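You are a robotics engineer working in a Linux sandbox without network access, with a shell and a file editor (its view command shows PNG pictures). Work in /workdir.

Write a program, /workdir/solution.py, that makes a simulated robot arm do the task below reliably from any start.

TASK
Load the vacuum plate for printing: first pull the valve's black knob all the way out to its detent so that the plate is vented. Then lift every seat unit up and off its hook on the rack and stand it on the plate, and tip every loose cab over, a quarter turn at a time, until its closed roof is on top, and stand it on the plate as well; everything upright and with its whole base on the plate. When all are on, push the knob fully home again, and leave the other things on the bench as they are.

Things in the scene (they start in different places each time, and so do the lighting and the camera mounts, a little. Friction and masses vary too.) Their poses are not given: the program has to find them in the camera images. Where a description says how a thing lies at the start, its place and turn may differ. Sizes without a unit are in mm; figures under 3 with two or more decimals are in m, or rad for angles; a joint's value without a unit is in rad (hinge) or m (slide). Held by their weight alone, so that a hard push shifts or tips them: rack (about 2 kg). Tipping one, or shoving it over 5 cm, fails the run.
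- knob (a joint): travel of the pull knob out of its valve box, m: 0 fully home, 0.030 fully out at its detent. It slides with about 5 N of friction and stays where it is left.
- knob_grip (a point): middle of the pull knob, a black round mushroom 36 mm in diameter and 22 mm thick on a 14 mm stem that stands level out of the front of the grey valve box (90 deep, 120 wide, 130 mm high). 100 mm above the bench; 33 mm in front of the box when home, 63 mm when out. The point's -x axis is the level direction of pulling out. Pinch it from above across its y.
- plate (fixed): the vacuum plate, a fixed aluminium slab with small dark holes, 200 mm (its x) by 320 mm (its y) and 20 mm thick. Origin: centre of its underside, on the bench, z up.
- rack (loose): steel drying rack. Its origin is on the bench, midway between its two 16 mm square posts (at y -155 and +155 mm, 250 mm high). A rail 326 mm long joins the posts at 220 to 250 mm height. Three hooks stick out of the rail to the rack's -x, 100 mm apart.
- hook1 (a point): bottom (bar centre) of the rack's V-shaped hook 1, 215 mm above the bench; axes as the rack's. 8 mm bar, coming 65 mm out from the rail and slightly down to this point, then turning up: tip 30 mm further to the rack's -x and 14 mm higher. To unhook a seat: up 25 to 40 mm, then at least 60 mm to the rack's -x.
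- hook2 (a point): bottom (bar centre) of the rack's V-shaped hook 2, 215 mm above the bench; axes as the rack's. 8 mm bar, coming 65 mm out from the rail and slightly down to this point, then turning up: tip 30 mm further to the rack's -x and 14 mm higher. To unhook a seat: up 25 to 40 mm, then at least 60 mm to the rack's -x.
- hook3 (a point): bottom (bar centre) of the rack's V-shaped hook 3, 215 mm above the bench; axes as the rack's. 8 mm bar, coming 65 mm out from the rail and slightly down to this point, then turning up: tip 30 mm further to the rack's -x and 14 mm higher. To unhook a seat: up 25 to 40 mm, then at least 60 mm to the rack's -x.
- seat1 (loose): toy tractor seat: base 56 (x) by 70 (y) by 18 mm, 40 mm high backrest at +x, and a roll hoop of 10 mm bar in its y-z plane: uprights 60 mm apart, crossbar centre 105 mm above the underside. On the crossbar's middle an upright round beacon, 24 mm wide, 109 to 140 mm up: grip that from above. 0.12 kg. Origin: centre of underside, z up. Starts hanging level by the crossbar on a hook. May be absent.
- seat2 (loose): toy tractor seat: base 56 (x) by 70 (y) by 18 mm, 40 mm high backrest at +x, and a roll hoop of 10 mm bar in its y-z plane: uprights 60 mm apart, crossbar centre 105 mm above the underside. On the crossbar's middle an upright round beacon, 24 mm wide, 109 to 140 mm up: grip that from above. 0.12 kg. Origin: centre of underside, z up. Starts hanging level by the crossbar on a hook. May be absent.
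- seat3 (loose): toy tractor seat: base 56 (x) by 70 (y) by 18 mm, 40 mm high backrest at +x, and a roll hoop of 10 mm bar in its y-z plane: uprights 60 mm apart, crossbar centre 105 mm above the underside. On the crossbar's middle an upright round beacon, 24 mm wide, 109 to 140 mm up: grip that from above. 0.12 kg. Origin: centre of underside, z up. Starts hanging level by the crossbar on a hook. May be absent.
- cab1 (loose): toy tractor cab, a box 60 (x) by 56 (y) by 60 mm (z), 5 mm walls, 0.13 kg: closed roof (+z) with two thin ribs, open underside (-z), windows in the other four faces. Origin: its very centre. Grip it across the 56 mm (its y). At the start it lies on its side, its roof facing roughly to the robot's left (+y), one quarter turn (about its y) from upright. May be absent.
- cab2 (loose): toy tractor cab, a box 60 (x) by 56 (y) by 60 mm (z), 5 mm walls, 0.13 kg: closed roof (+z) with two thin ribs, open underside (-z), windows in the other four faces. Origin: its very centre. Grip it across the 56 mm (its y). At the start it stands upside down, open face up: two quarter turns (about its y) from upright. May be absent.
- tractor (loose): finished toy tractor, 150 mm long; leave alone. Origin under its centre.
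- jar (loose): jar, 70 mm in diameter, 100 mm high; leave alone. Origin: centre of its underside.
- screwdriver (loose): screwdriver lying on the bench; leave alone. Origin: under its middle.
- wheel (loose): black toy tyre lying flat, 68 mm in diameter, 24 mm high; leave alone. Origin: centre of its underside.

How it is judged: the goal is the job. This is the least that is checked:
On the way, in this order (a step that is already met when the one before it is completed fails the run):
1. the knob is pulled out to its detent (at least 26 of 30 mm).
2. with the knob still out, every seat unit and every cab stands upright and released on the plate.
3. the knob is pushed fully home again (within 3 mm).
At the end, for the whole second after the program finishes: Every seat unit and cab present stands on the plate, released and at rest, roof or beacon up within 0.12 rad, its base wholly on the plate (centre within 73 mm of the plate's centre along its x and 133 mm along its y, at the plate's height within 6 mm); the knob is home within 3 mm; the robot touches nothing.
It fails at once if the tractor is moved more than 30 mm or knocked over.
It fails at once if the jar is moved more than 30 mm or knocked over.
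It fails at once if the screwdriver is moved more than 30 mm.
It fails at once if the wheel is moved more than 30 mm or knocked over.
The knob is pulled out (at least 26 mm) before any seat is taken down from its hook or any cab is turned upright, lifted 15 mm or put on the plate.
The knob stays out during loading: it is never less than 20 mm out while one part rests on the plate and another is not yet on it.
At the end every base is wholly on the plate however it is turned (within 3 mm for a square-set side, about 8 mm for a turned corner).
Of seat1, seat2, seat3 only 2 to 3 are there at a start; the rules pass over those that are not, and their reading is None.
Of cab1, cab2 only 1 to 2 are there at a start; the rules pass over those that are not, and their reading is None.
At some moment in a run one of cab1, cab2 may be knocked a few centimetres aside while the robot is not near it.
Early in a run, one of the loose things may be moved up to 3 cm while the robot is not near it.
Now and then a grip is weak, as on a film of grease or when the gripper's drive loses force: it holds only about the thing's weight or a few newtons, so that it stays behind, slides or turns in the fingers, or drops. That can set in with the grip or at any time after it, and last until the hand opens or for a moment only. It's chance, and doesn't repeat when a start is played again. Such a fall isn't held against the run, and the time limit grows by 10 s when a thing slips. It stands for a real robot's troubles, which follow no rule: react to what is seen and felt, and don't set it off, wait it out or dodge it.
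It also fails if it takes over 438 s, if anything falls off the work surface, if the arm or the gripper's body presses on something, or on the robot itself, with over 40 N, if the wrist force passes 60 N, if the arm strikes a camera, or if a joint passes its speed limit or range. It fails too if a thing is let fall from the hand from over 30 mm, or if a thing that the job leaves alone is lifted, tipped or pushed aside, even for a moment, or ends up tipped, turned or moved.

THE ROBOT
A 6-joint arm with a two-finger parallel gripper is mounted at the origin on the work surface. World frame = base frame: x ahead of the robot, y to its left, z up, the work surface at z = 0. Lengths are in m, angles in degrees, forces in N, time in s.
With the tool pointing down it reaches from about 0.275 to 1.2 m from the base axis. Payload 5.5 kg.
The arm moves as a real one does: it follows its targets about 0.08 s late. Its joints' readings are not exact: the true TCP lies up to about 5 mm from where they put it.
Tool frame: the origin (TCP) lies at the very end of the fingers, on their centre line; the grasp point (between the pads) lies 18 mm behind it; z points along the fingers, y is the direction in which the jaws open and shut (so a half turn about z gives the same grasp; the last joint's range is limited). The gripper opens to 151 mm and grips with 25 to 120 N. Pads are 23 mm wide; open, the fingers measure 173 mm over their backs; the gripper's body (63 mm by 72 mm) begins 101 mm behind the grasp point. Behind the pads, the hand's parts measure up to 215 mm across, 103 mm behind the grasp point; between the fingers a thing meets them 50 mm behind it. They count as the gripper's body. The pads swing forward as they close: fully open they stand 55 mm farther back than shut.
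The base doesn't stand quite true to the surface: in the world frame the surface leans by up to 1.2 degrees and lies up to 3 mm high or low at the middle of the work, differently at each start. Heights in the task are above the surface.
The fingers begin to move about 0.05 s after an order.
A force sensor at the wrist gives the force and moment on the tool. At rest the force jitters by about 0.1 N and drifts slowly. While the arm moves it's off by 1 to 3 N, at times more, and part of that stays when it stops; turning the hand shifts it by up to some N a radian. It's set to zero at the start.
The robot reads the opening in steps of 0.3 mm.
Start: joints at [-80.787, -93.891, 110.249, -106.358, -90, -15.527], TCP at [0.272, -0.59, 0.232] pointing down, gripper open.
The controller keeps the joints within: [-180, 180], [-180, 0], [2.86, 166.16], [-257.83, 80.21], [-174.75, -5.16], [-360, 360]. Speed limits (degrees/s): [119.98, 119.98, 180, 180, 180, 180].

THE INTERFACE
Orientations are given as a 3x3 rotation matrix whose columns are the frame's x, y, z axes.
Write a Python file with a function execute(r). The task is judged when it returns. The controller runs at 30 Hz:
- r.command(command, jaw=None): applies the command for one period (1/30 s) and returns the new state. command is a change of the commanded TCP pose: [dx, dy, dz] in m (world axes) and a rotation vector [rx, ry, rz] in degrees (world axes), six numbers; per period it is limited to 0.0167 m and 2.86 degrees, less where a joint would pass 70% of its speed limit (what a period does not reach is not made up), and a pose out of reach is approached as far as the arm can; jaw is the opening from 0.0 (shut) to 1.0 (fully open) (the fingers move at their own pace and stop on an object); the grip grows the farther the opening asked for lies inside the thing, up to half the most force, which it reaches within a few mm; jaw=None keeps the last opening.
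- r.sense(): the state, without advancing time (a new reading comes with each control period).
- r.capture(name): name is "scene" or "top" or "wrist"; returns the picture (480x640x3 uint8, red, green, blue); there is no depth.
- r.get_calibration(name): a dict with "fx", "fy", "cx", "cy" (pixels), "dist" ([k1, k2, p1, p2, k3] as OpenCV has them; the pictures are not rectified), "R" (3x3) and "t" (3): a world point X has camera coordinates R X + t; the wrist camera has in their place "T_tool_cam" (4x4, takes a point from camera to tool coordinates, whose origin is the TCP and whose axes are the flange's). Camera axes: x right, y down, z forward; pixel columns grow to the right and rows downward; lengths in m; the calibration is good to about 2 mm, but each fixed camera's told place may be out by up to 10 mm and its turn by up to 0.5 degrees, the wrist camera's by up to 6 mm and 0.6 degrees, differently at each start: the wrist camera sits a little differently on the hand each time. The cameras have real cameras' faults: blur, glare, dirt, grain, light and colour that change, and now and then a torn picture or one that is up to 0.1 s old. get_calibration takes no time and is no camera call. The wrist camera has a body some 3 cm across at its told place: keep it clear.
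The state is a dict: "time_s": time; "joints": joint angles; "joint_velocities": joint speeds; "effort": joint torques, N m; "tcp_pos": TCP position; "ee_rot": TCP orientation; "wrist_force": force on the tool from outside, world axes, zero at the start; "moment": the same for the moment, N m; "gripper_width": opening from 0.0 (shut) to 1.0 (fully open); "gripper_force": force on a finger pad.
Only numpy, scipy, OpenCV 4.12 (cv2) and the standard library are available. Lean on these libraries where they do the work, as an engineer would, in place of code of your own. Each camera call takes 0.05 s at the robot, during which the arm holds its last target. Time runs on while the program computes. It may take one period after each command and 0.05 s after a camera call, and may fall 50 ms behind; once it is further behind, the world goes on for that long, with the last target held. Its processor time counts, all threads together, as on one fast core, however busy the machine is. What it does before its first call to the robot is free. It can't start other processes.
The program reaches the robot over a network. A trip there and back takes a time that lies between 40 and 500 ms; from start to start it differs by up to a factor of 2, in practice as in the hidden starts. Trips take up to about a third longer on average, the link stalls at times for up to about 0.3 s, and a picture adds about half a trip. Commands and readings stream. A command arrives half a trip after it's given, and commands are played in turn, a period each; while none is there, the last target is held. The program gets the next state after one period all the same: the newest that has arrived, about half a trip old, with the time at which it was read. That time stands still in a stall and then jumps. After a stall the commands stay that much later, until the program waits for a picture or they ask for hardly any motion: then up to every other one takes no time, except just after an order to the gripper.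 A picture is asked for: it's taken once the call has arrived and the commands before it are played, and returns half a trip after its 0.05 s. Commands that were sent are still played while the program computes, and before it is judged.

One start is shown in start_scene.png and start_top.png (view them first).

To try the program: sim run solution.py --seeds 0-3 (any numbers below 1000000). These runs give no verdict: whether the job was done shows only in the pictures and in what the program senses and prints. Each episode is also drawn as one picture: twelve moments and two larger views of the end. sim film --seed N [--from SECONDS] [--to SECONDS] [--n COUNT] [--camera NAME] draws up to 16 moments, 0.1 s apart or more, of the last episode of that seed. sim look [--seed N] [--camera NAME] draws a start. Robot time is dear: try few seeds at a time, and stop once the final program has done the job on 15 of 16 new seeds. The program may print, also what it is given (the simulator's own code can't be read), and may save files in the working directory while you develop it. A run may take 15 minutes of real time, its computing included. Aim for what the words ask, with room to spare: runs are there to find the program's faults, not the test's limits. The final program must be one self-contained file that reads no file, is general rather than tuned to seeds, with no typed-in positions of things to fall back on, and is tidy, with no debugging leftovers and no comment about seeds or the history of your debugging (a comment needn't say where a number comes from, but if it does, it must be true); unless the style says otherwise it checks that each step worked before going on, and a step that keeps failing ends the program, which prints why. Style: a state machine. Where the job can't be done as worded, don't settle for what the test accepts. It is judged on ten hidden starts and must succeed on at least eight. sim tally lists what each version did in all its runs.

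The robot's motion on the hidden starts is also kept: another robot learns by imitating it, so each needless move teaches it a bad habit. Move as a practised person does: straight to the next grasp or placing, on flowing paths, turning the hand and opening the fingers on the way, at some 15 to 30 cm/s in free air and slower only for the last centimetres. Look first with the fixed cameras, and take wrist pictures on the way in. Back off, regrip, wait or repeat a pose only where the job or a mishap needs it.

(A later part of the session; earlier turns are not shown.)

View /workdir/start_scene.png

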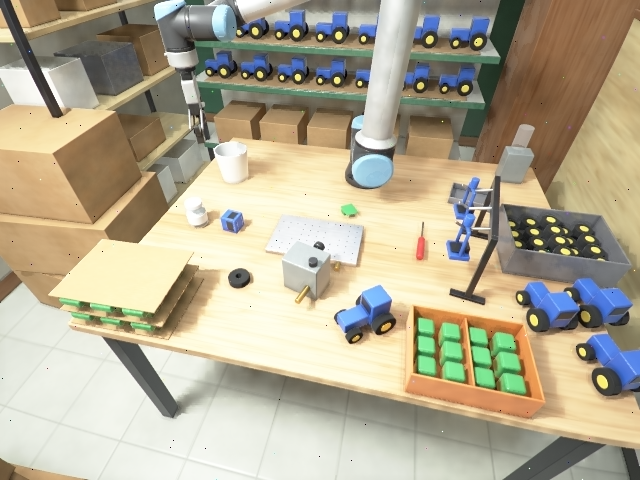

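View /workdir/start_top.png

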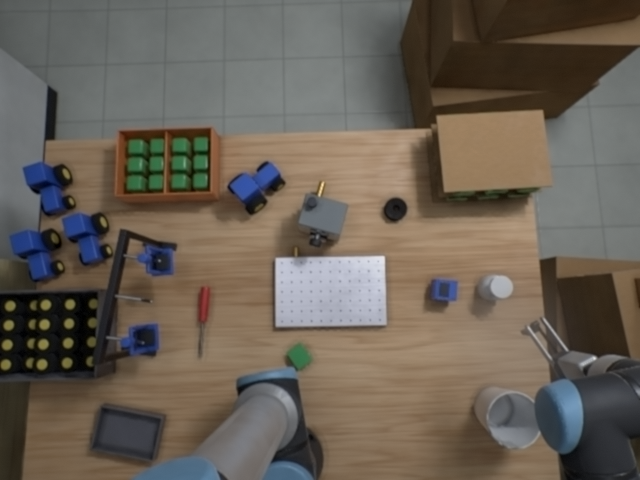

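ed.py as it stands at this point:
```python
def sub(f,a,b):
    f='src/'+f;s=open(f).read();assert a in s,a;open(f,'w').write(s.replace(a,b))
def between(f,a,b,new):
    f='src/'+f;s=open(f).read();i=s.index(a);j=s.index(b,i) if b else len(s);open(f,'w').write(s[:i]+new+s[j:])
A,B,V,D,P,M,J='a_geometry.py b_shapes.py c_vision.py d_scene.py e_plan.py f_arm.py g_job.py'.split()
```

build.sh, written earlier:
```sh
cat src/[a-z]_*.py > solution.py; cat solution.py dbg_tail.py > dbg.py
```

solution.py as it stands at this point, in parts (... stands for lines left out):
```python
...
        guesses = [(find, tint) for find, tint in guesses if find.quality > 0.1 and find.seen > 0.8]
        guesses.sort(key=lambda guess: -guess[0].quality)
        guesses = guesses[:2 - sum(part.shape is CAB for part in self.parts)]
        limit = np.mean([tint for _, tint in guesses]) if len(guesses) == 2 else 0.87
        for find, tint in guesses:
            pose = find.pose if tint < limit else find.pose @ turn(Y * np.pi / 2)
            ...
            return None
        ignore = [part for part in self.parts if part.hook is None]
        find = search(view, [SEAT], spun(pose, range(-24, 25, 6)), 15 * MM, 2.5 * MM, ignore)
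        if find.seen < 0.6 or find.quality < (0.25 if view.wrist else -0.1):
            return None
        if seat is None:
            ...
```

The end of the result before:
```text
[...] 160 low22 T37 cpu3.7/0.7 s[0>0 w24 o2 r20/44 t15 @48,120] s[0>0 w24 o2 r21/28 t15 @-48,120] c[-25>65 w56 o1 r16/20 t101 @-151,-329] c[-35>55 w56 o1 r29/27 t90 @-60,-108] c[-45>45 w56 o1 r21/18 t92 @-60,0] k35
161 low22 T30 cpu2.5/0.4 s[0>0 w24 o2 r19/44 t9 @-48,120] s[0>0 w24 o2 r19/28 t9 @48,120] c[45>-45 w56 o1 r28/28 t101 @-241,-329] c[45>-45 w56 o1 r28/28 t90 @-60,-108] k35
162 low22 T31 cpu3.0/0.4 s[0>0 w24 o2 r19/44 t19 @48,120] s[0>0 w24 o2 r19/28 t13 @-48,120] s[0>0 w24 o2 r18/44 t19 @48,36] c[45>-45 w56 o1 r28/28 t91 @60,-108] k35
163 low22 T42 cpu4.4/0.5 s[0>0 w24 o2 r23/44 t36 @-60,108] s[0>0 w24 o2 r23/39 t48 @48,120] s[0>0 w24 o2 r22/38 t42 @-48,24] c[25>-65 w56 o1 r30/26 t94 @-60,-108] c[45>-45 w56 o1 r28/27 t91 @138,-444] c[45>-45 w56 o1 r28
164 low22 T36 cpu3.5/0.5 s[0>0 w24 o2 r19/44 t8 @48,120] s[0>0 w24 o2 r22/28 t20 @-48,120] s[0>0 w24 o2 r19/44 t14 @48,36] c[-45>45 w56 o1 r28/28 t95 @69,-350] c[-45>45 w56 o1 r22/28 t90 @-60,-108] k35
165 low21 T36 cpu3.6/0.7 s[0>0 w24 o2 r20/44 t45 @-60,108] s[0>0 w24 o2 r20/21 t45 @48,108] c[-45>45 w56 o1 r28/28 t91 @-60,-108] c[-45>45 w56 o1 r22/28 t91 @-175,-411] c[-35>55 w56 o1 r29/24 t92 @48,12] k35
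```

```bash
cd /workdir && python3 - <<'E'
from ed import *
sub(D,"if len(guesses) == 2 else 0.87","if len(guesses) == 2 else 0.92")
sub(D,"(0.25 if view.wrist else -0.1)","(0.25 if view.wrist else -0.25)")
E
sh build.sh; awk 'length>120' src/*.py; cat src/e_plan.py src/f_arm.py
```

```bash
cd /workdir && sed -n 28,200p src/a_geometry.py; cat src/b_shapes.py; cat dbg_tail.py
```

```text


# ---------------------------------------------------------------- planning

PERIOD = 1 / 30
FAST, NEAR, CLOSE = 0.28, 0.16, 0.09  # m/s in free air, near things, over the last centimetres
TURN_SPEED = 72 * DEG
SMOOTHING = np.hanning(15)[1:-1] / np.hanning(15).sum()
LEAST_ROOM, EASY_ROOM = 5 * MM, 22 * MM
JAW_ROOM, UNHOOK_UP, UNHOOK_OUT = 20 * MM, 30 * MM, 76 * MM
LIFT, HOVER = 45 * MM, 34 * MM  # how high a part leaves its place, and arrives over the next

# A grasp: the TCP's pose, the width gripped, how far inside it the jaws are asked to close, the
# turn that the part gets, and a cost in seconds.
Grasp = namedtuple("Grasp", "pose width squeeze tip cost")
# A transfer: a grasp, the waypoints that take the part from its place, and the pose in which it is set down.
Transfer = namedtuple("Transfer", "grasp way_out goal cost")


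def travel_time(start, ends):
    """Seconds from one hand pose to each of some others; inf where the yaw is near a half turn."""
    start, ends = hand_coordinates(start), hand_coordinates(ends)
    time = np.hypot(norm((ends - start)[:, :3], axis=1) / FAST, norm((ends - start)[:, 3:], axis=1) / TURN_SPEED)
    return np.where(np.abs(ends[:, 3]) < 168 * DEG, time, np.inf)


def crowding_cost(room):
    """Seconds that it is worth spending to avoid so little room."""
    return np.where(room < LEAST_ROOM, np.inf, 4 * (1 - np.minimum(room / EASY_ROOM, 1)) ** 2)


def leaning(point, side, lean, depth):
    """The two hand poses, camera under or over, that lean to a side and reach past a point."""
    return [hand_pose(point, heading(s * side), s * lean * DEG) @ shift(Z * depth) for s in (1, -1)]


def cab_grasps(cab):
    """Grasps that tip a cab a quarter turn towards upright, and grasps that only move it."""
    axes = resting(CAB, cab.pose, cab.centre, 0)[:3, :3]
    roof = axes[:, 2]
    for axis, sign in product(range(3), (1, -1)):
        side = sign * axes[:, axis]
        if abs(side[2]) > 0.5:
            continue
        across = np.abs(np.cross(side, Z) @ axes).argmax()
        width, cost = 2 * CAB_HALF[across], 30 * (across != 1) + 40 * abs(cab.pose[2, across])
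        if roof[2] < -0.5 or side @ roof > 0.5:
            tip = turn(np.cross(side, Z) * np.pi / 2)
            for lean in (45, 35, 55, 25):
                for hand in leaning(cab.centre, side, lean, 14 * MM):
                    yield Grasp(hand, width, 0.75 * MM, tip, cost + abs(lean - 45) / 25)
        if abs(side @ roof) > 0.5 or abs(roof[2]) > 0.5:
            for lean in (0, 25):
                for hand in leaning(cab.centre, side, lean, 14 * MM)[:2 if lean else 1]:
                    yield Grasp(hand, width, 0.75 * MM, np.eye(4), cost + lean / 25 + 12 * (roof[2] < 0.5))


def seat_grasps(seat):
    pose = seat.pose
    axis = pose[:3, 2]
    if axis[2] > 0.7:
        for spin in (0, 180, 30, -30, 150, -150, 90, -90):
            hand = hand_pose(apply(pose, Z * 115 * MM), heading(pose[:3, 0]) + spin * DEG)
            yield Grasp(hand, BEACON_WIDTH, 1.8 * MM, np.eye(4), 2 * abs(np.sin(spin * DEG)))
        return
    side = axis * (1, 1, 0) / norm(axis[:2])
    tip = turn(np.cross(side, Z) * np.arccos(axis[2]))
    beacon = apply(pose, Z * 128 * MM)
    depth = np.clip(beacon[2] - SEAT.lowest(pose) - 14 * MM, 0, 8 * MM)
    for lean in (55, 45, 65, 35):
        for hand in leaning(beacon, side, lean, depth):
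            yield Grasp(hand, BEACON_WIDTH, 6 * MM, tip, abs(lean - 55) / 25)


class Planner:
    """Chooses grasps, places and paths that leave room all round the arm."""

    def __init__(self, scene):
        self.scene = scene
        self.rim = Body(scene.belief, RIM)
        self.bare_bench = None  # the top view that tells where the bench is free
        self.barred = {}        # for each part, the places to which no path was found

    def room_for(self, centres, radii, bodies):
        """Least gap between each row of balls and some bodies."""
        points, sizes = centres.reshape(-1, 3), np.broadcast_to(radii, centres.shape[:2]).ravel()
        gaps = np.full(len(points), 2 * EASY_ROOM)
        for body in bodies:
            local, shape = apply(inv(body.pose), points), body.shape
            near = norm(local - np.clip(local, shape.low, shape.high), axis=1) - sizes < gaps
            if near.any():
                doubt = {self.scene.plate: -8, self.scene.jar: 6, self.scene.wheel: 6}.get(body, 0) * MM
                gaps[near] = np.minimum(gaps[near], shape.distance(local[near]) - sizes[near] - doubt)
        return np.minimum(gaps, points[:, 2] - sizes + 8 * MM).reshape(centres.shape[:2]).min(1)

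    def room_at(self, readings, opening, skip=None, load=None):
        """Least gap around the arm, and a load given as balls in the tool frame, at each pose."""
        frames = self.scene.frames(readings)
        hand = hand_balls(opening) if load is None else np.vstack([hand_balls(opening), load])
        cover = {**ARM_BALLS, 5: hand}
        centres = {i: b[:, :3] @ frames[i][:, :3, :3].transpose(0, 2, 1) + frames[i][:, None, :3, 3]
                   for i, b in cover.items()}
        bodies = [body for body in self.scene.bodies if body is not skip] + [self.rim]
        room = self.room_for(np.hstack([centres[i] for i in (2, 3, 4, 5)]),
                             np.concatenate([cover[i][:, 3] for i in (2, 3, 4, 5)]), bodies)
        for a, b, large in ((1, 3, 0), (1, 4, 0), (1, 5, 0.025), (2, 5, 0.025)):
            some = cover[b][:, 3] > large
            gaps = norm(centres[a][:, :, None] - centres[b][:, None, some], axis=3)
            room = np.minimum(room, (gaps - cover[a][:, 3:] - cover[b][some, 3]).min((1, 2)))
        return room

    def room_along(self, poses, backs, opening, skip):
        """Least gap on the straight way in to each of some hand poses; -1 if out of reach."""
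        readings, usable = self.scene.readings_for(np.vstack([backed(poses, back) for back in backs]))
        room = np.full(len(usable), -1.0)
        if usable.any():
            room[usable] = self.room_at(readings[usable], opening, skip)
        return room.reshape(len(backs), -1).min(0)

    def reserved(self, part):
        """Space that later moves need: over the knob, and in front of the hanging seats."""
        scene = self.scene
        spaces = [Body(scene.belief, KNOB_SPACE, scene.valve.chain)]
        for seat in scene.parts:
            if seat.hook is not None and seat is not part:
                spaces.append(Body(scene.belief, UNHOOK_SPACE, (scene.rack.pose, shift(HOOKS[seat.hook]))))
        return spaces

    def way_out(self, part, grasp):
        """Waypoints that unhook or lift a part, first drawing it from under what is in the way; and a cost."""
        hand = grasp.pose
        if part.hook is not None:
            above = raised(hand, UNHOOK_UP)
            return [(above, CLOSE), (shift(-UNHOOK_OUT * self.scene.rack.pose[:3, 0]) @ above, NEAR)], 0.0

        def room(moves):
            readings, usable = self.scene.readings_for(np.array([shift(move) @ hand for move in moves]))
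            load = part.balls_in(inv(hand) @ part.pose)
            return self.room_at(readings, grasp.width, part, load).min() if usable.all() else -1.0

        low = Z * 8 * MM
        if room(np.outer((0.4, 0.7, 1), Z * LIFT)) > min(room([low]), 12 * MM) - MM:
            return [(raised(hand, LIFT), NEAR)], 0.0
        asides = [turn(Z * angle * DEG)[:3, 0] * far for far in (0.04, 0.07) for angle in range(0, 360, 45)]
        costs = [crowding_cost(room([low + aside / 2, low + aside, aside + Z * LIFT / 2, aside + Z * LIFT]))
                 + norm(aside) / CLOSE for aside in asides]
        aside = asides[np.argmin(costs)]
        return [(shift(low) @ hand, CLOSE / 2), (shift(low + aside) @ hand, CLOSE),
                (shift(aside + Z * LIFT) @ hand, NEAR)], min(costs)

    def plate_goals(self, part):
        """Poses in which a part can stand on the plate, and their costs: seats to the left, cabs to the right."""
        shape = part.shape
        spots = grid(np.arange(-60, 61, 12) * MM, np.arange(-120, 121, 12) * MM, PLATE_TOP - shape.low[2])
        local = np.array(spun(np.eye(4), range(0, 360, 15)))[:, None].repeat(len(spots), 1)
        local[..., :3, 3] = spots
        local = local.reshape(-1, 4, 4)
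        extent = np.abs(local[:, :2, :3]) @ (shape.high * (1, 1, 0)) + np.abs(local[:, :2, 3])
        local = local[(extent < PLATE_HALF - 10 * MM).all(1)]
        costs = 20 * (0.12 - local[:, 1, 3]) if shape is SEAT else 14 * (0.12 + local[:, 1, 3])
        costs += 20 * (0.06 - np.abs(local[:, 0, 3])) + 1.2 * np.abs(local[:, 0, 0] * local[:, 1, 0]) ** 0.5
        return self.scene.plate.pose @ local, costs

    def bench_goals(self, part, orientation):
        """Poses on bare bench near a part, and their costs: a roof to the left suits the last turn."""
        top, centre = self.bare_bench, part.centre * (1, 1, 0)
        spots = centre + around(0.18, 0.03)
        footprints = spots[:, None] + around(0.06, 0.02)
        clutter = sample(top.colours[GREY] + 1 - top.free, top.project(footprints))
        bare = ((clutter < 0.8) | (norm(footprints - centre, axis=2) < 0.065)).mean(1) > 0.9
        handy = (np.abs(spots[:, 0] - 0.49) < 0.21) & (spots[:, 1] > -0.55)
        spots = spots[bare & handy & (self.scene.floor_under(spots) == 0)]
        here = resting(part.shape, orientation, centre, 0)
        poses = [placed(pose, spot + Z * here[2, 3]) for pose in spun(here, range(0, 360, 15)) for spot in spots]
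        poses = np.reshape(poses, (-1, 4, 4))
        return poses, 0.8 * np.arccos(np.clip(poses[:, 1, 2], -1, 1)) / TURN_SPEED

    def goals(self, part, tip, on_plate):
        """Poses in which a part can be set down after a turn, and the cost of each."""
        scene = self.scene
        poses, costs = self.plate_goals(part) if on_plate else self.bench_goals(part, tip @ part.pose)
        bodies = [body for body in scene.bodies if body is not part and not (on_plate and body is scene.plate)]
        centres = part.balls[:, :3] @ poses[:, :3, :3].transpose(0, 2, 1) + poses[:, None, :3, 3]
        rooms = [self.room_for(centres + Z * up, part.balls[:, 3], bodies + self.reserved(part)) for up in (0, HOVER)]
        costs += crowding_cost(np.minimum(*rooms))
        if part.shape is SEAT:  # it is best let down from above, not threaded in under the hooks
            costs += 1.5 * (self.room_for(centres + Z * 0.11, part.balls[:, 3], [scene.rack]) < LEAST_ROOM)
        for place in self.barred.get(part, ()):
            costs[norm(poses[:, :3, 3] - place, axis=1) < 40 * MM] = np.inf
        return poses, costs

    def choose(self, part, hand, grasps=None):
        """The cheapest way to take a part from where the hand is and set it down."""
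        grasps = grasps or list(seat_grasps(part) if part.shape is SEAT else cab_grasps(part))
        poses = np.array([grasp.pose for grasp in grasps])
        room = self.room_along(poses, (0, 0.03, 0.06, 0.11), grasps[0].width + JAW_ROOM, part)
        costs = np.array([grasp.cost for grasp in grasps]) + crowding_cost(room) + 1.5 * travel_time(hand, poses)
        if part.hook is not None:
            costs = np.where(np.isfinite(costs), costs, 50 + np.array([grasp.cost for grasp in grasps]))
        options = []
        for grasp, cost in zip(grasps, costs):
            comes_upright = (grasp.tip @ part.pose)[2, 2] > 0.7
            options.append((cost, grasp, comes_upright))
            if comes_upright and part.shape is CAB and part.pose[2, 2] < 0.7:
                options.append((cost + 8, grasp, False))  # by way of the bench, if the plate is crowded
        best, found = Transfer(None, None, None, np.inf), {}
        for cost, grasp, on_plate in sorted(options, key=lambda option: option[0]):
            if cost >= best.cost - 1.5:
                break
            key = grasp.tip.round(3).tobytes(), on_plate
            if key not in found:
                found[key] = self.goals(part, grasp.tip, on_plate)
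            way_out, extra = self.way_out(part, grasp)
            if len(found[key][0]):
                best = self.best_goal(part, Transfer(grasp, way_out, None, cost + extra), *found[key], best)
        if best.grasp is None:
            raise Mishap(f"there is no room to take the {part.name} and set it down")
        return best

    def best_goal(self, part, start, goals, extra, best):
        """Try goals from the cheapest on, until none can beat the best transfer so far."""
        grasp = start.grasp
        hands = goals @ inv(part.pose) @ grasp.pose
        costs = start.cost + extra + travel_time(grasp.pose, hands)
        costs[~self.scene.readings_for(hands)[1]] = np.inf
        order = np.argsort(costs)
        for batch in np.array_split(order, max(1, len(order) // 40)):
            batch = batch[costs[batch] < best.cost - 0.3]
            if not len(batch):
                break
            opening = grasp.width + JAW_ROOM
            room = np.minimum(self.room_along(hands[batch], (0, 0.06), opening, part),
                              self.room_along(raised(hands[batch], HOVER), (0,), opening, part))
            if goals[0, 2, 2] < 0.7:  # it has to be tipped once more from there
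                roofs, centres = goals[batch, :3, 2], goals[batch, :3, 3]
                again = [leaning(c, roof if abs(roof[2]) < 0.5 else h[:3, 0], 40, 14 * MM)[int(h[:3, 0] @ roof < 0)]
                         for c, roof, h in zip(centres, roofs, hands[batch])]
                room = np.minimum(room, self.room_along(np.array(again), (0,), opening, part))
            totals = costs[batch] + crowding_cost(room)
            if totals.min() < best.cost:
                best = start._replace(goal=goals[batch[totals.argmin()]], cost=totals.min())
        return best

    def trajectory(self, readings, waypoints):
        """Joint readings, one a period, that flow through (pose, speed) waypoints; None if out of reach."""
        points, times = [hand_coordinates(self.scene.frames(readings)[5])], []
        for pose, speed in waypoints:
            start, end = points[-1], hand_coordinates(pose)
            distance, angle = norm((end - start)[:3]), norm((end - start)[3:])
            count = int(max(distance / (8 * MM), angle / (3 * DEG))) + 1
            points += list(np.linspace(start, end, count + 1)[1:])
            times += [max(distance / speed, angle / TURN_SPEED, 1e-4) / count] * count
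        path, usable = self.scene.readings_for(hand_poses(np.array(points[1:])))
        path = np.unwrap(np.vstack([readings, path]), axis=0)
        if not usable.all() or np.abs(path[:, 5]).max() > JOINT_HIGH[5]:
            return None
        clock = np.r_[0, np.cumsum(np.maximum(times, (np.abs(np.diff(path, axis=0)) / JOINT_SPEED).max(1)))]
        half = len(SMOOTHING) // 2
        ticks = np.arange(1 - half, np.ceil(clock[-1] / PERIOD) + half + 1) * PERIOD
        steps = np.column_stack([np.interp(ticks, clock, joint) for joint in path.T])
        return convolve1d(steps, SMOOTHING, axis=0, mode="nearest")

    def route(self, readings, leave, arrive, opening, skip=None, load=None):
        """A trajectory through two lists of waypoints, arching between them as much as is needed."""
        start, end = leave[-1][0] if leave else self.scene.frames(readings)[5], arrive[0][0]
        a, b = hand_coordinates(np.array([start, end]))

        def via(share, spin, height):
            point = a + (b - a) * np.repeat([share, spin], 3)
            point[2] = height
            return hand_poses(point[None])[0], FAST

        top = max(start[2, 3], end[2, 3])
        shapes = [((0.5, 0.5),), ((0.25, 0.25), (0.75, 0.75)), ((0, 0), (0.75, 0.75)), ((0.25, 0.25), (1, 1)),
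                  ((0, 0), (1, 1)), ((0.1, 0.5), (0.9, 0.5)), ((0, 1), (1, 1)), ((0, 0), (1, 0))]
        arches = [[]] + [[via(*each, top + lift) for each in shape]
                         for lift in (0, 0.025, 0.05, 0.09, 0.14, 0.2) for shape in shapes]
        ends = self.scene.readings_for(np.array([start, end]))[0]
        first = np.unwrap([readings, ends[0]], axis=0)[1]
        wanted = min(EASY_ROOM, self.room_at(ends, opening, skip, load).min() - 2 * MM)
        best = -np.inf, None
        for arch in arches:
            middle = self.trajectory(first, arch + [(end, FAST)])
            if middle is None:
                continue
            room = self.room_at(middle[3:-3:2], opening, skip, load).min()
            if room > best[0] + 2 * MM or room >= wanted:
                steps = self.trajectory(readings, leave + arch + arrive)
                best = (room, steps) if steps is not None else best
            if best[0] >= wanted:
                break
        if best[0] < min(wanted, LEAST_ROOM):
            raise NoPath("there is no free path for the arm")
        return best[1]


# ---------------------------------------------------------------- moving

BUMP = 18.0      # N at the wrist; more than this in free air is a collision
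FIRM_GRIP = 8.0  # N on a pad
SETTLING = 5     # periods that the arm needs to come to rest


class Arm:
    """Streams commands, keeping track of the commanded pose as joint readings."""

    def __init__(self, r, scene):
        self.r, self.scene, self.state = r, scene, r.sense()
        self.readings = self.measured
        self.opening = self.width
        self.unloaded = self.force
        self.holding = False
        self.idle = SETTLING  # periods since the target last moved

    @property
    def measured(self):
        return np.array(self.state["joints"]) * DEG

    @property
    def width(self):
        return self.state["gripper_width"] * FULL_OPENING

    @property
    def force(self):
        return np.array(self.state["wrist_force"])

    @property
    def pose(self):
        return self.scene.frames(self.readings)[5]

    @property
    def grip_weak(self):
        return self.holding and self.state["gripper_force"] < FIRM_GRIP

    @property
    def grip_lost(self):
        return self.holding and self.state["gripper_force"] < 0.2

    def step(self, readings=None):
        readings = self.readings if readings is None else readings
        old, new = forward(np.array([self.readings, readings]))[5]
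        rotvec = Rotation.from_matrix(new[:3, :3] @ old[:3, :3].T).as_rotvec(degrees=True)
        self.state = self.r.command(np.r_[new[:3, 3] - old[:3, 3], rotvec], self.opening / FULL_OPENING)
        self.idle = self.idle + 1 if norm(readings - self.readings) < 0.01 * DEG else 0
        self.readings = readings

    def step_to(self, pose):
        readings = self.scene.readings_for(pose[None])[0][0]
        self.step(np.unwrap([self.readings, readings], axis=0)[1])

    def hold(self, periods):
        for _ in range(periods):
            self.step()

    def follow(self, steps, opening=None, wary=0.0):
        """Play a trajectory, setting the jaws on the way.

        Stop on a bump or a lost grip and, within a level distance of the start (wary), on a weak one.
        """
        limit, start = max(BUMP, norm(self.force) + 8), self.pose[:2, 3]
        for i, readings in enumerate(steps):
            if opening is not None and i >= 0.4 * len(steps) * (opening < self.opening or len(steps) > 45):
                self.opening = opening
            self.step(readings)
            if norm(self.force) > limit:
                for readings in steps[max(i - 24, 0):i][::-1]:
                    self.step(readings)
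                raise Mishap("the hand bumped into something")
            if self.grip_lost or (self.grip_weak and norm(self.pose[:2, 3] - start) < wary):
                for share in np.cumsum(np.linspace(0.85, 0.1, 6)):
                    self.step(np.array([np.interp(i + share, np.arange(len(steps)), joint) for joint in steps.T]))
                raise Mishap("the part slipped out of the fingers" if self.grip_lost else "the grip went weak")

    def look(self, name):
        """Let the arm come to rest and take a picture."""
        self.hold(SETTLING - self.idle if name == "wrist" else 0)
        for _ in range(3):
            image = self.r.capture(name)
            self.state = self.r.sense()
            if name != "wrist" or np.abs(self.state["joint_velocities"]).max() < 0.6:
                break
        if name == "wrist" and norm(self.measured - self.readings) > 0.2 * DEG:
            self.readings = self.measured
        return self.scene.view(name, image, self.measured, self.width)

    def give_way(self, pose):
        """A pose moved a little along the jaws' axis with the outside force, to relieve it."""
        push = pose[:3, 1] @ (self.force - self.unloaded)
        push -= np.clip(push, -2, 2)
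        return pose @ shift(Y * np.clip(push * 0.1 * MM, -3 * MM, 3 * MM) * PERIOD)

    def grip(self, width, squeeze, fixed=False):
        """Close on a thing. On a fixed one close gently, and let the hand centre itself."""
        pose, steady, self.unloaded = self.pose, 0, self.force
        for _ in range(150):
            before = self.width
            if fixed and self.opening <= width + 3 * MM:
                pose = self.give_way(pose)
                closing = 0.3 * MM * (abs(pose[:3, 1] @ (self.force - self.unloaded)) < 10)
            else:
                closing = 4 * MM if self.opening > width + 7 * MM else 1 * MM
            self.opening = max(self.opening - closing, width - squeeze)
            self.step_to(pose)
            closed = self.opening == width - squeeze and self.width < width + 6 * MM
            steady = steady + 1 if closed and abs(self.width - before) < 0.1 * MM else 0
            if steady >= 3 and self.state["gripper_force"] > FIRM_GRIP:
                self.holding = True
                return
            if steady >= 12:
                break
        raise Mishap("the fingers got no firm grip")

    def release(self, opening):
        self.holding, self.opening = False, opening
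        self.hold(8)

    def feel(self, direction, free, limit, force, lead, yielding=False):
        """Move straight until something resists with some force; return how far, or None.

        No stop is expected over the free distance. Beyond it the target stays within a lead of the
        last reading, which bounds the force however late the readings come. A yielding hand holds
        something that runs in a guide: it gives way sideways, and gives up if its grip goes weak.
        """
        start, pressing = self.pose, (self.unloaded - self.force) @ direction > 7
        rest = self.unloaded if yielding or pressing else self.force
        origin, asked, pace = start[:3, 3], 0.0, 0.0
        for _ in range(900):
            reached = (self.scene.frames(self.measured)[5][:3, 3] - origin) @ direction
            resistance = (rest - self.force) @ direction
            if resistance > force + (0 if pressing or reached > free - 3 * MM else 5):
                self.step_to(shift(direction * (reached - 0.1 * MM)) @ start)
                return reached
            if reached > limit or (self.grip_weak if yielding else self.grip_lost):
                break
            pace = min(pace + 0.3 * PERIOD, 0.06, 2 * MM + lead + 6 * max(free - asked, 0))
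            asked = max(asked, min(asked + pace * PERIOD, max(reached, free) + lead))
            if yielding:
                start = self.give_way(start)
            self.step_to(shift(direction * asked) @ start)
        return None
```

```text


class NoPath(Mishap):
    """The planner found no way for the arm; nothing has moved."""


# ---------------------------------------------------------------- poses and kinematics

def shift(vector):
    pose = np.eye(4)
    pose[:3, 3] = vector
    return pose


def turn(rotvec):
    pose = np.eye(4)
    pose[:3, :3] = cv2.Rodrigues(np.asarray(rotvec, float))[0]
    return pose


def placed(pose, position):
    """The same orientation at another position."""
    return shift(position - pose[:3, 3]) @ pose


def turned(pose, rotvec, pivot):
    """A pose turned about an axis through a point."""
    return shift(pivot) @ turn(rotvec) @ shift(-pivot) @ pose


def backed(pose, distance):
    return pose @ shift(-Z * distance)


def raised(pose, height):
    return shift(Z * height) @ pose


def apply(pose, points):
    return points @ pose[:3, :3].T + pose[:3, 3]


def heading(vector):
    return np.arctan2(vector[1], vector[0])


def hand_pose(point, yaw, tilt=0.0):
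    """TCP at a point with level jaws. A positive tilt leans the hand over to its camera's side."""
    return shift(point) @ turn(Z * yaw) @ turn(Y * tilt) @ turn(X * np.pi)


def hand_coordinates(poses):
    """x, y, z, yaw, tilt and roll of hand poses. Moving in these never winds the wrist up."""
    angles = Rotation.from_matrix(poses[..., :3, :3] * (1, -1, -1)).as_euler("ZYX")
    return np.concatenate([poses[..., :3, 3], angles], -1)


def hand_poses(coordinates):
    poses = np.tile(np.eye(4), (len(coordinates), 1, 1))
    poses[:, :3, :3] = Rotation.from_euler("ZYX", coordinates[:, 3:]).as_matrix() * (1, -1, -1)
    poses[:, :3, 3] = coordinates[:, :3]
    return poses


def grid(xs, ys, z=0.0):
    return np.array([(x, y, z) for x in xs for y in ys])


def around(radius, step):
    """Level offsets that fill a disc."""
    ticks = np.arange(-round(radius / step), round(radius / step) + 1) * step
    offsets = grid(ticks, ticks)
    return offsets[norm(offsets, axis=1) <= radius + step / 2]


# Denavit-Hartenberg figures, fitted to the joint angles and TCP poses that the arm reports.
DH_D = (0.181, 0, 0, 0.174, 0.120, 0.39976)
DH_A = (0, -0.613, -0.571, 0, 0, 0)
DH_TWIST = np.array([90, 0, 0, 90, -90, 0]) * DEG
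LINKS = [shift((a, 0, d)) @ turn(X * twist) for a, d, twist in zip(DH_A, DH_D, DH_TWIST)]
ROOT, FLANGE = turn(Z * np.pi), turn(Z * -np.pi / 2)
JOINT_LOW = np.array([-170, -172, 15, -245, -165, -345]) * DEG
JOINT_HIGH = np.array([170, -8, 160, 70, -15, 345]) * DEG
JOINT_SPEED = np.array([70, 70, 105, 105, 105, 105]) * DEG


def link(index, angle):
    spin = np.zeros(np.shape(angle) + (4, 4)) + np.eye(4)
    spin[..., 0, 0] = spin[..., 1, 1] = np.cos(angle)
    spin[..., 1, 0], spin[..., 0, 1] = np.sin(angle), -np.sin(angle)
    return spin @ LINKS[index]


def forward(joints):
    """Frames of the six links for one or many joint vectors; the last one is the TCP's."""
    frames, frame = [], ROOT
    for i in range(6):
        frame = frame @ link(i, joints[..., i])
        frames.append(frame)
    return frames[:5] + [frame @ FLANGE]


def inverse(poses):
    """Joint vectors (elbow up, as at the start) for a stack of TCP poses, and which are usable."""
    t = ROOT.T @ poses @ FLANGE.T
    wrist = t[:, :3, 3] - DH_D[5] * t[:, :3, 2]
    radius = np.maximum(norm(wrist[:, :2], axis=1), DH_D[3])
    q1 = heading(wrist.T) + np.pi - np.arcsin(DH_D[3] / radius)
    across = np.sin(q1)[:, None] * t[:, 0, :3] - np.cos(q1)[:, None] * t[:, 1, :3]
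    q5 = -np.arccos(np.clip(across[:, 2], -1, 1))
    q6 = np.arctan2(across[:, 1], -across[:, 0])
    planar = inv(link(0, q1)) @ t @ inv(link(4, q5) @ link(5, q6))
    x, y = planar[:, 0, 3], planar[:, 1, 3]
    upper, fore = -DH_A[1], -DH_A[2]
    q3 = np.arccos(np.clip((x * x + y * y - upper ** 2 - fore ** 2) / (2 * upper * fore), -1, 1))
    q2 = np.arctan2(-y, -x) - np.arctan2(fore * np.sin(q3), upper + fore * np.cos(q3))
    q4 = np.arctan2(planar[:, 1, 0], planar[:, 0, 0]) - q2 - q3
    middle = (JOINT_LOW + JOINT_HIGH) / 2
    joints = (np.stack([q1, q2, q3, q4, q5, q6], 1) - middle + np.pi) % (2 * np.pi) - np.pi + middle
    usable = ((joints > JOINT_LOW) & (joints < JOINT_HIGH)).all(1) & (radius > DH_D[3] + 0.04)
    return joints, usable


# ---------------------------------------------------------------- shape models (figures in mm)

NOTHING, BLUE, GREY, BLACK, WHITE, PANEL = range(6)  # a PANEL is a grey patch on a blue part
Piece = namedtuple("Piece", "corners colour")
Edges = namedtuple("Edges", "points tangents left right pieces")


def block(x, y, z, colour):
    return Piece(np.array(list(product(x, y, z))) * MM, colour)


def rod(start, end, radius, colour, sides=12):
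    start, end = np.array(start, float), np.array(end, float)
    _, _, axes = np.linalg.svd([end - start])
    angles = np.arange(sides) * 2 * np.pi / sides
    rim = radius * (np.outer(np.cos(angles), axes[1]) + np.outer(np.sin(angles), axes[2]))
    return Piece(np.vstack([start + rim, end + rim]) * MM, colour)


def merged(*pieces):
    """The convex hull of several pieces."""
    return Piece(np.vstack([piece.corners for piece in pieces]), pieces[0].colour)


class Shape:
    """A union of coloured convex pieces; `alone` says how much bare wood to expect around it."""

    def __init__(self, *pieces, alone=1.0):
        self.pieces, self.alone = pieces, alone
        self.hulls = [ConvexHull(piece.corners) for piece in pieces]
        planes = [np.unique(hull.equations.round(6), axis=0) for hull in self.hulls]
        self.planes = np.vstack(planes).astype(np.float32)
        self.firsts = np.cumsum([0] + [len(p) for p in planes[:-1]])
        self.colours = np.array([piece.colour for piece in pieces] + [NOTHING])
        self.corners = np.vstack([piece.corners for piece in pieces])
        self.low, self.high = self.corners.min(0), self.corners.max(0)
        self.centre = (self.low + self.high) / 2

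    @cached_property
    def edges(self):
        """Points along the edges, each with its tangent and the normals of its two faces."""
        rows = []
        for index, hull in enumerate(self.hulls):
            normals, size = hull.equations[:, :3], np.ptp(hull.points, axis=0)
            facing = normals * (size < MM) if size.min() < MM else normals  # a thin panel has no sides
            for face, k in product(range(len(normals)), range(3)):
                other = hull.neighbors[face, k]
                if face < other and normals[face] @ normals[other] < 0.9999:
                    a, b = hull.points[np.delete(hull.simplices[face], k)]
                    count = round(norm(b - a) / (4 * MM))
                    rows += [(a + (b - a) * (i + 0.5) / count, (b - a) / norm(b - a),
                              facing[face], facing[other], index) for i in range(count)]
        return Edges(*map(np.array, zip(*rows)))

    def lowest(self, pose):
        return apply(pose, self.corners)[:, 2].min()

    def trace(self, eye, rays):
        """Where rays first hit (in ray lengths), and which piece: inf and -1 for a miss."""
        slope = self.planes[:, :3] @ rays.T.astype(np.float32)
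        slope[slope == 0] = 1e-9
        t = -(self.planes @ np.append(eye, 1).astype(np.float32))[:, None] / slope
        enter = np.maximum.reduceat(np.where(slope < 0, t, 0), self.firsts)
        leave = np.minimum.reduceat(np.where(slope > 0, t, np.inf), self.firsts)
        enter[enter >= leave] = np.inf
        depth = enter.min(0)
        return depth, np.where(np.isfinite(depth), enter.argmin(0), -1)

    def distance(self, points):
        """Distance from points to the shape, on the low side near its corners."""
        heights = self.planes[:, :3] @ points.T.astype(np.float32) + self.planes[:, 3:]
        outside = norm(points - np.clip(points, self.low, self.high), axis=1)
        faces = np.maximum.reduceat(heights, self.firsts).min(0)
        return np.where(outside > 0, np.maximum(faces, outside), faces)


def moved(shape, pose):
    return [Piece(apply(pose, piece.corners), piece.colour) for piece in shape.pieces]


PLATE_HALF, PLATE_TOP = np.array([100, 160]) * MM, 20 * MM
PLATE = Shape(block((-100, 100), (-160, 160), (0, 20), GREY))
PLATE_HOLES = grid(np.arange(-3, 4) * 28 * MM, np.arange(-5, 6) * 28 * MM, PLATE_TOP)

KNOB_HOME, KNOB_TRAVEL, KNOB_WIDTH = np.array([-78, 0, 100]) * MM, 30 * MM, 36 * MM
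KNOB = Shape(merged(rod((-8, 0, 0), (8, 0, 0), 18, BLACK, 24), rod((-11, 0, 0), (11, 0, 0), 15, BLACK, 24)))
VALVE = Shape(block((-44, 44), (-59, 59), (0, 129), GREY))
VALVE_FITTINGS = Shape(rod((20, 35, 130), (20, 35, 150), 14, GREY),
                       rod((-45, 0, 100), (-49, 0, 100), 26, GREY),
                       rod((-45, 0, 50), (-60, 0, 50), 24, GREY))

HOOKS, HOOK_PITCH = [np.array([-65, y, 215]) * MM for y in (-100, 0, 100)], 100 * MM
RACK = Shape(block((-8, 8), (-163, 163), (220, 250), GREY),
             *[block((-8, 8), (y - 8, y + 8), (0, 220), GREY) for y in (-155, 155)],
             *[block((-60, 60), (y - 10, y + 10), (0, 10), GREY) for y in (-155, 155)],
             *[rod(end, (-65, y, 215), 4, GREY, 6)
               for y in (-100, 0, 100) for end in ((0, y, 232), (-95, y, 229))])

BEACON_WIDTH, CROSSBAR, HANGING_HEIGHT = 24 * MM, 105 * MM, 119 * MM
SEAT = Shape(block((-28, 28), (-35, 35), (0, 18), BLUE),
             block((-22, 22), (-22, 22), (18, 24), PANEL),
             block((16, 24), (-20, 20), (18, 56), PANEL),
             rod((0, -30, 18), (0, -30, 107), 5, BLUE),
             rod((0, 30, 18), (0, 30, 107), 5, BLUE),
             rod((0, -33, 105), (0, 33, 105), 5, BLUE),
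             rod((0, 0, 109), (0, 0, 140), 12, BLUE, 20))

CAB_HALF = np.array([30, 28, 30]) * MM
CAB = Shape(block((-30, 30), (-28, 28), (-30, 30), BLUE),
            *[block((s * 30, s * 30.3), (-20, 20), (-7, 19), PANEL) for s in (-1, 1)],
            *[block((-22, 22), (s * 28, s * 28.3), (-7, 19), PANEL) for s in (-1, 1)])

JAR = Shape(rod((0, 0, 0), (0, 0, 100), 35, WHITE))
WHEEL = Shape(rod((0, 0, 0), (0, 0, 24), 34, BLACK))
SCREWDRIVER = Shape(block((-55, 55), (-15, 15), (0, 28), GREY), block((55, 170), (-6, 6), (0, 18), GREY))
for model in (PLATE, KNOB, VALVE, RACK, SEAT, CAB):
    model.edges  # worked out here, before the robot's clock starts

# The gripper: each finger rides on a parallelogram of links.
FULL_OPENING, FINGER_LINK, FINGER_THICKNESS = 151 * MM, 80 * MM, 10.5 * MM


def pad_retreat(opening):
    """How far behind the TCP the fingertips stand at an opening."""
    return FINGER_LINK * (1 - np.sqrt(1 - (0.009 + opening / 2 / FINGER_LINK) ** 2))


def hand_pieces(opening):
    """What the wrist camera sees of the hand, in the tool frame."""
    half, back = opening / 2 / MM, pad_retreat(opening) / MM
    pieces = [block((-20, 20), (-38, 38), (-165, -137), GREY)]
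    for s in (-1, 1):
        pieces.append(block((-12, 12), (s * half, s * (half + 11)), (-back - 40, -back), GREY))
        for y, z, radius, x in ((25, -50, 10, 16), (12, -44, 5, 13), (19, -52, 7, 8)):
            ends = ((s * y, z - 80), (s * (y + half), z - back))
            pieces.append(merged(*[rod((-x, *end), (x, *end), radius, GREY) for end in ends]))
    return pieces


def finger_edges(opening):
    """Points on the fingertips' outline as the wrist camera sees it, and their tangents."""
    half, back = opening / 2, pad_retreat(opening)
    rows = []
    for s in (-1, 1):
        rows += [((12 * MM, s * (half + y * MM), -back), Y) for y in np.arange(2, 9.5, 1.0)]
        rows += [((12 * MM, s * (half + FINGER_THICKNESS), -back - z * MM), Z) for z in range(5, 29, 3)]
        rows += [((x * MM, s * half, -back), X) for x in np.arange(1, 11, 1.2)]
    return tuple(map(np.array, zip(*rows)))


def balls(start, end, radius, count):
    return np.c_[np.linspace(start, end, count), np.full(count, radius)] * MM


def hand_balls(opening):
    """Balls (x, y, z, radius) that cover the hand and its camera, in the tool frame."""
    half, back = opening / 2 / MM, pad_retreat(opening) / MM
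    rows = [balls((81, -21, -221), (81, -21, -240), 27, 2), balls((50, -12, -235), (50, -12, -235), 28, 1),
            balls((0, 0, -215), (0, 0, -400), 52, 5)]
    for s in (-1, 1):
        rows += [balls((0, s * 12, -145), (0, s * 12, -180), 37, 2)]
        for x in (-7, 7):
            rows += [balls((x, s * (half + 5), -back - 5), (x, s * (half + 5), -back - 40), 6, 4),
                     balls((x, s * (half + 23), -back - 50), (x, s * 23, -130), 12, 5)]
    return np.vstack(rows)


# Balls that cover the arm, by link: shoulder and upper arm, forearm, wrist.
ARM_BALLS = {1: np.vstack([balls((613, 0, 176), (0, 0, 176), 70, 8), balls((613, 0, 0), (613, 0, 180), 100, 3)]),
             2: balls((571, 0, 39), (0, 0, 39), 60, 9),
             3: balls((0, -70, 0), (0, 0, 0), 65, 2),
             4: balls((0, 60, 0), (0, 0, 0), 62, 2)}
SEAT_BALLS = np.vstack([balls((x, -25, 10), (x, 25, 10), 14, 3) for x in (-18, 18)]
                       + [balls((0, y, 35), (0, y, 103), 8, 5) for y in (-30, 30)]
                       + [balls((19, -14, 46), (19, 14, 46), 11, 2), balls((0, 0, 125), (0, 0, 125), 15, 1)])
CAB_BALLS = np.array([(*corner, 15) for corner in product((-18, 0, 18), (-16, 16), (-18, 0, 18))]) * MM

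# Limits of the working area: stock is kept along the bench's rim, so the arm stays above these blocks.
RIM = Shape(block((-300, 185), (-900, -250), (0, 160), GREY), block((715, 1200), (-900, -425), (0, 145), GREY),
            block((-300, 1200), (515, 900), (0, 140), GREY), block((750, 1200), (205, 515), (0, 90), GREY))

# Space that the hand needs over the knob, and that a seat needs in front of its hook.
KNOB_SPACE = Shape(block((-125, -55), (-62, 62), (105, 300), GREY))
UNHOOK_SPACE = Shape(block((-108, 0), (-40, 40), (-70, 60), GREY))

import pickle as _pk, hashlib as _h, traceback as _tb, io as _io, os as _os, glob as _gl, time as _t
class _Rec:
    def __init__(s,r): s.r=r;s.log=[];s.cal={n:r.get_calibration(n) for n in('top','scene','wrist')}
    def get_calibration(s,n): return s.cal[n]
    def sense(s): x=s.r.sense();s.log.append(('s',x));return x
    def command(s,c,j=None): x=s.r.command(c,j);s.log.append(('c',x,c,j));return x
    def capture(s,n): s.img=s.r.capture(n);return s.img
_G={id(v):k for k,v in list(globals().items()) if isinstance(v,Shape) or (isinstance(v,type) and v.__module__==Job.__module__)}
class _P(_pk.Pickler):
    def persistent_id(s,o): return _G.get(id(o))
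def _snap(o):
    b=_io.BytesIO();_P(b).dump(o);return b.getvalue()
_N=[]
_refine=refine
def refine(*a,**k):
    x=_refine(*a,**k);_N.append('%.2f'%x);return x
_feel=Arm.feel
def _f(s,d,free,lim,*a,**k):
    x=_feel(s,d,free,lim,*a,**k);_N.append('feel(free %.1f lim %.1f)=%s'%(free*1e3,lim*1e3,x and round(x*1e3,1)));return x
Arm.feel=_f
_sl=Scene.still_loaded
def _s(s,v,p):
    x=_sl(s,v,p);_N.append('%s:%s'%(p.name,x));return x
Scene.still_loaded=_s
class _Job(Job):
    def __init__(s,r):
        super().__init__(r);s.shots=[];look=s.arm.look
        def spy(name):
            v=look(name)
            s.shots.append(dict(n=len(s.shots),state=s.now,t=s.arm.state['time_s'],cam=name,img=r.img,q=s.arm.measured,w=s.arm.width,goal=s.knob_goal,before=_snap((s.scene,s.part,s.in_hand))));return v
        s.arm.look=spy
def _wrap(name):
    def f(s):
        s.now=name;_N.clear();t=s.arm.state['time_s']
        try: return getattr(Job,name)(s)
        finally:
            for x in s.shots:
                if 'after' not in x:
                    x['after']=_snap((s.scene,s.part,s.in_hand));_pk.dump(x,open(s.name[:-4]+'_%02d.shot'%x['n'],'wb'))
            if _N or name not in("grip","pick",'carry','choose'): print('%5.1f %-9s'%(t,name),s.part.name if s.part else '',*_N,flush=True)
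    f.__name__=name;setattr(_Job,name,f)
for _n in 'survey find_knob work_knob choose aim pick grip carry choose_again rescue set_down check recover inspect withdraw'.split(): _wrap(_n)
def execute(r):
    r=_Rec(r);j=_Job(r)
    name='/workdir/d/run_%s.pkl'%_h.md5(r.cal['top']['t'].tobytes()).hexdigest()[:4];print(name);j.name=name
    for f in _gl.glob(name[:-4]+'_*'): _os.remove(f)
    try: j.run()
    except Exception: print(_tb.format_exc())
    finally:
        print('peak %.0f N'%max(norm(x[1]['wrist_force']) for x in r.log))
        _pk.dump((r.cal,r.log,[],len(j.shots)),open(name,'wb'))
```

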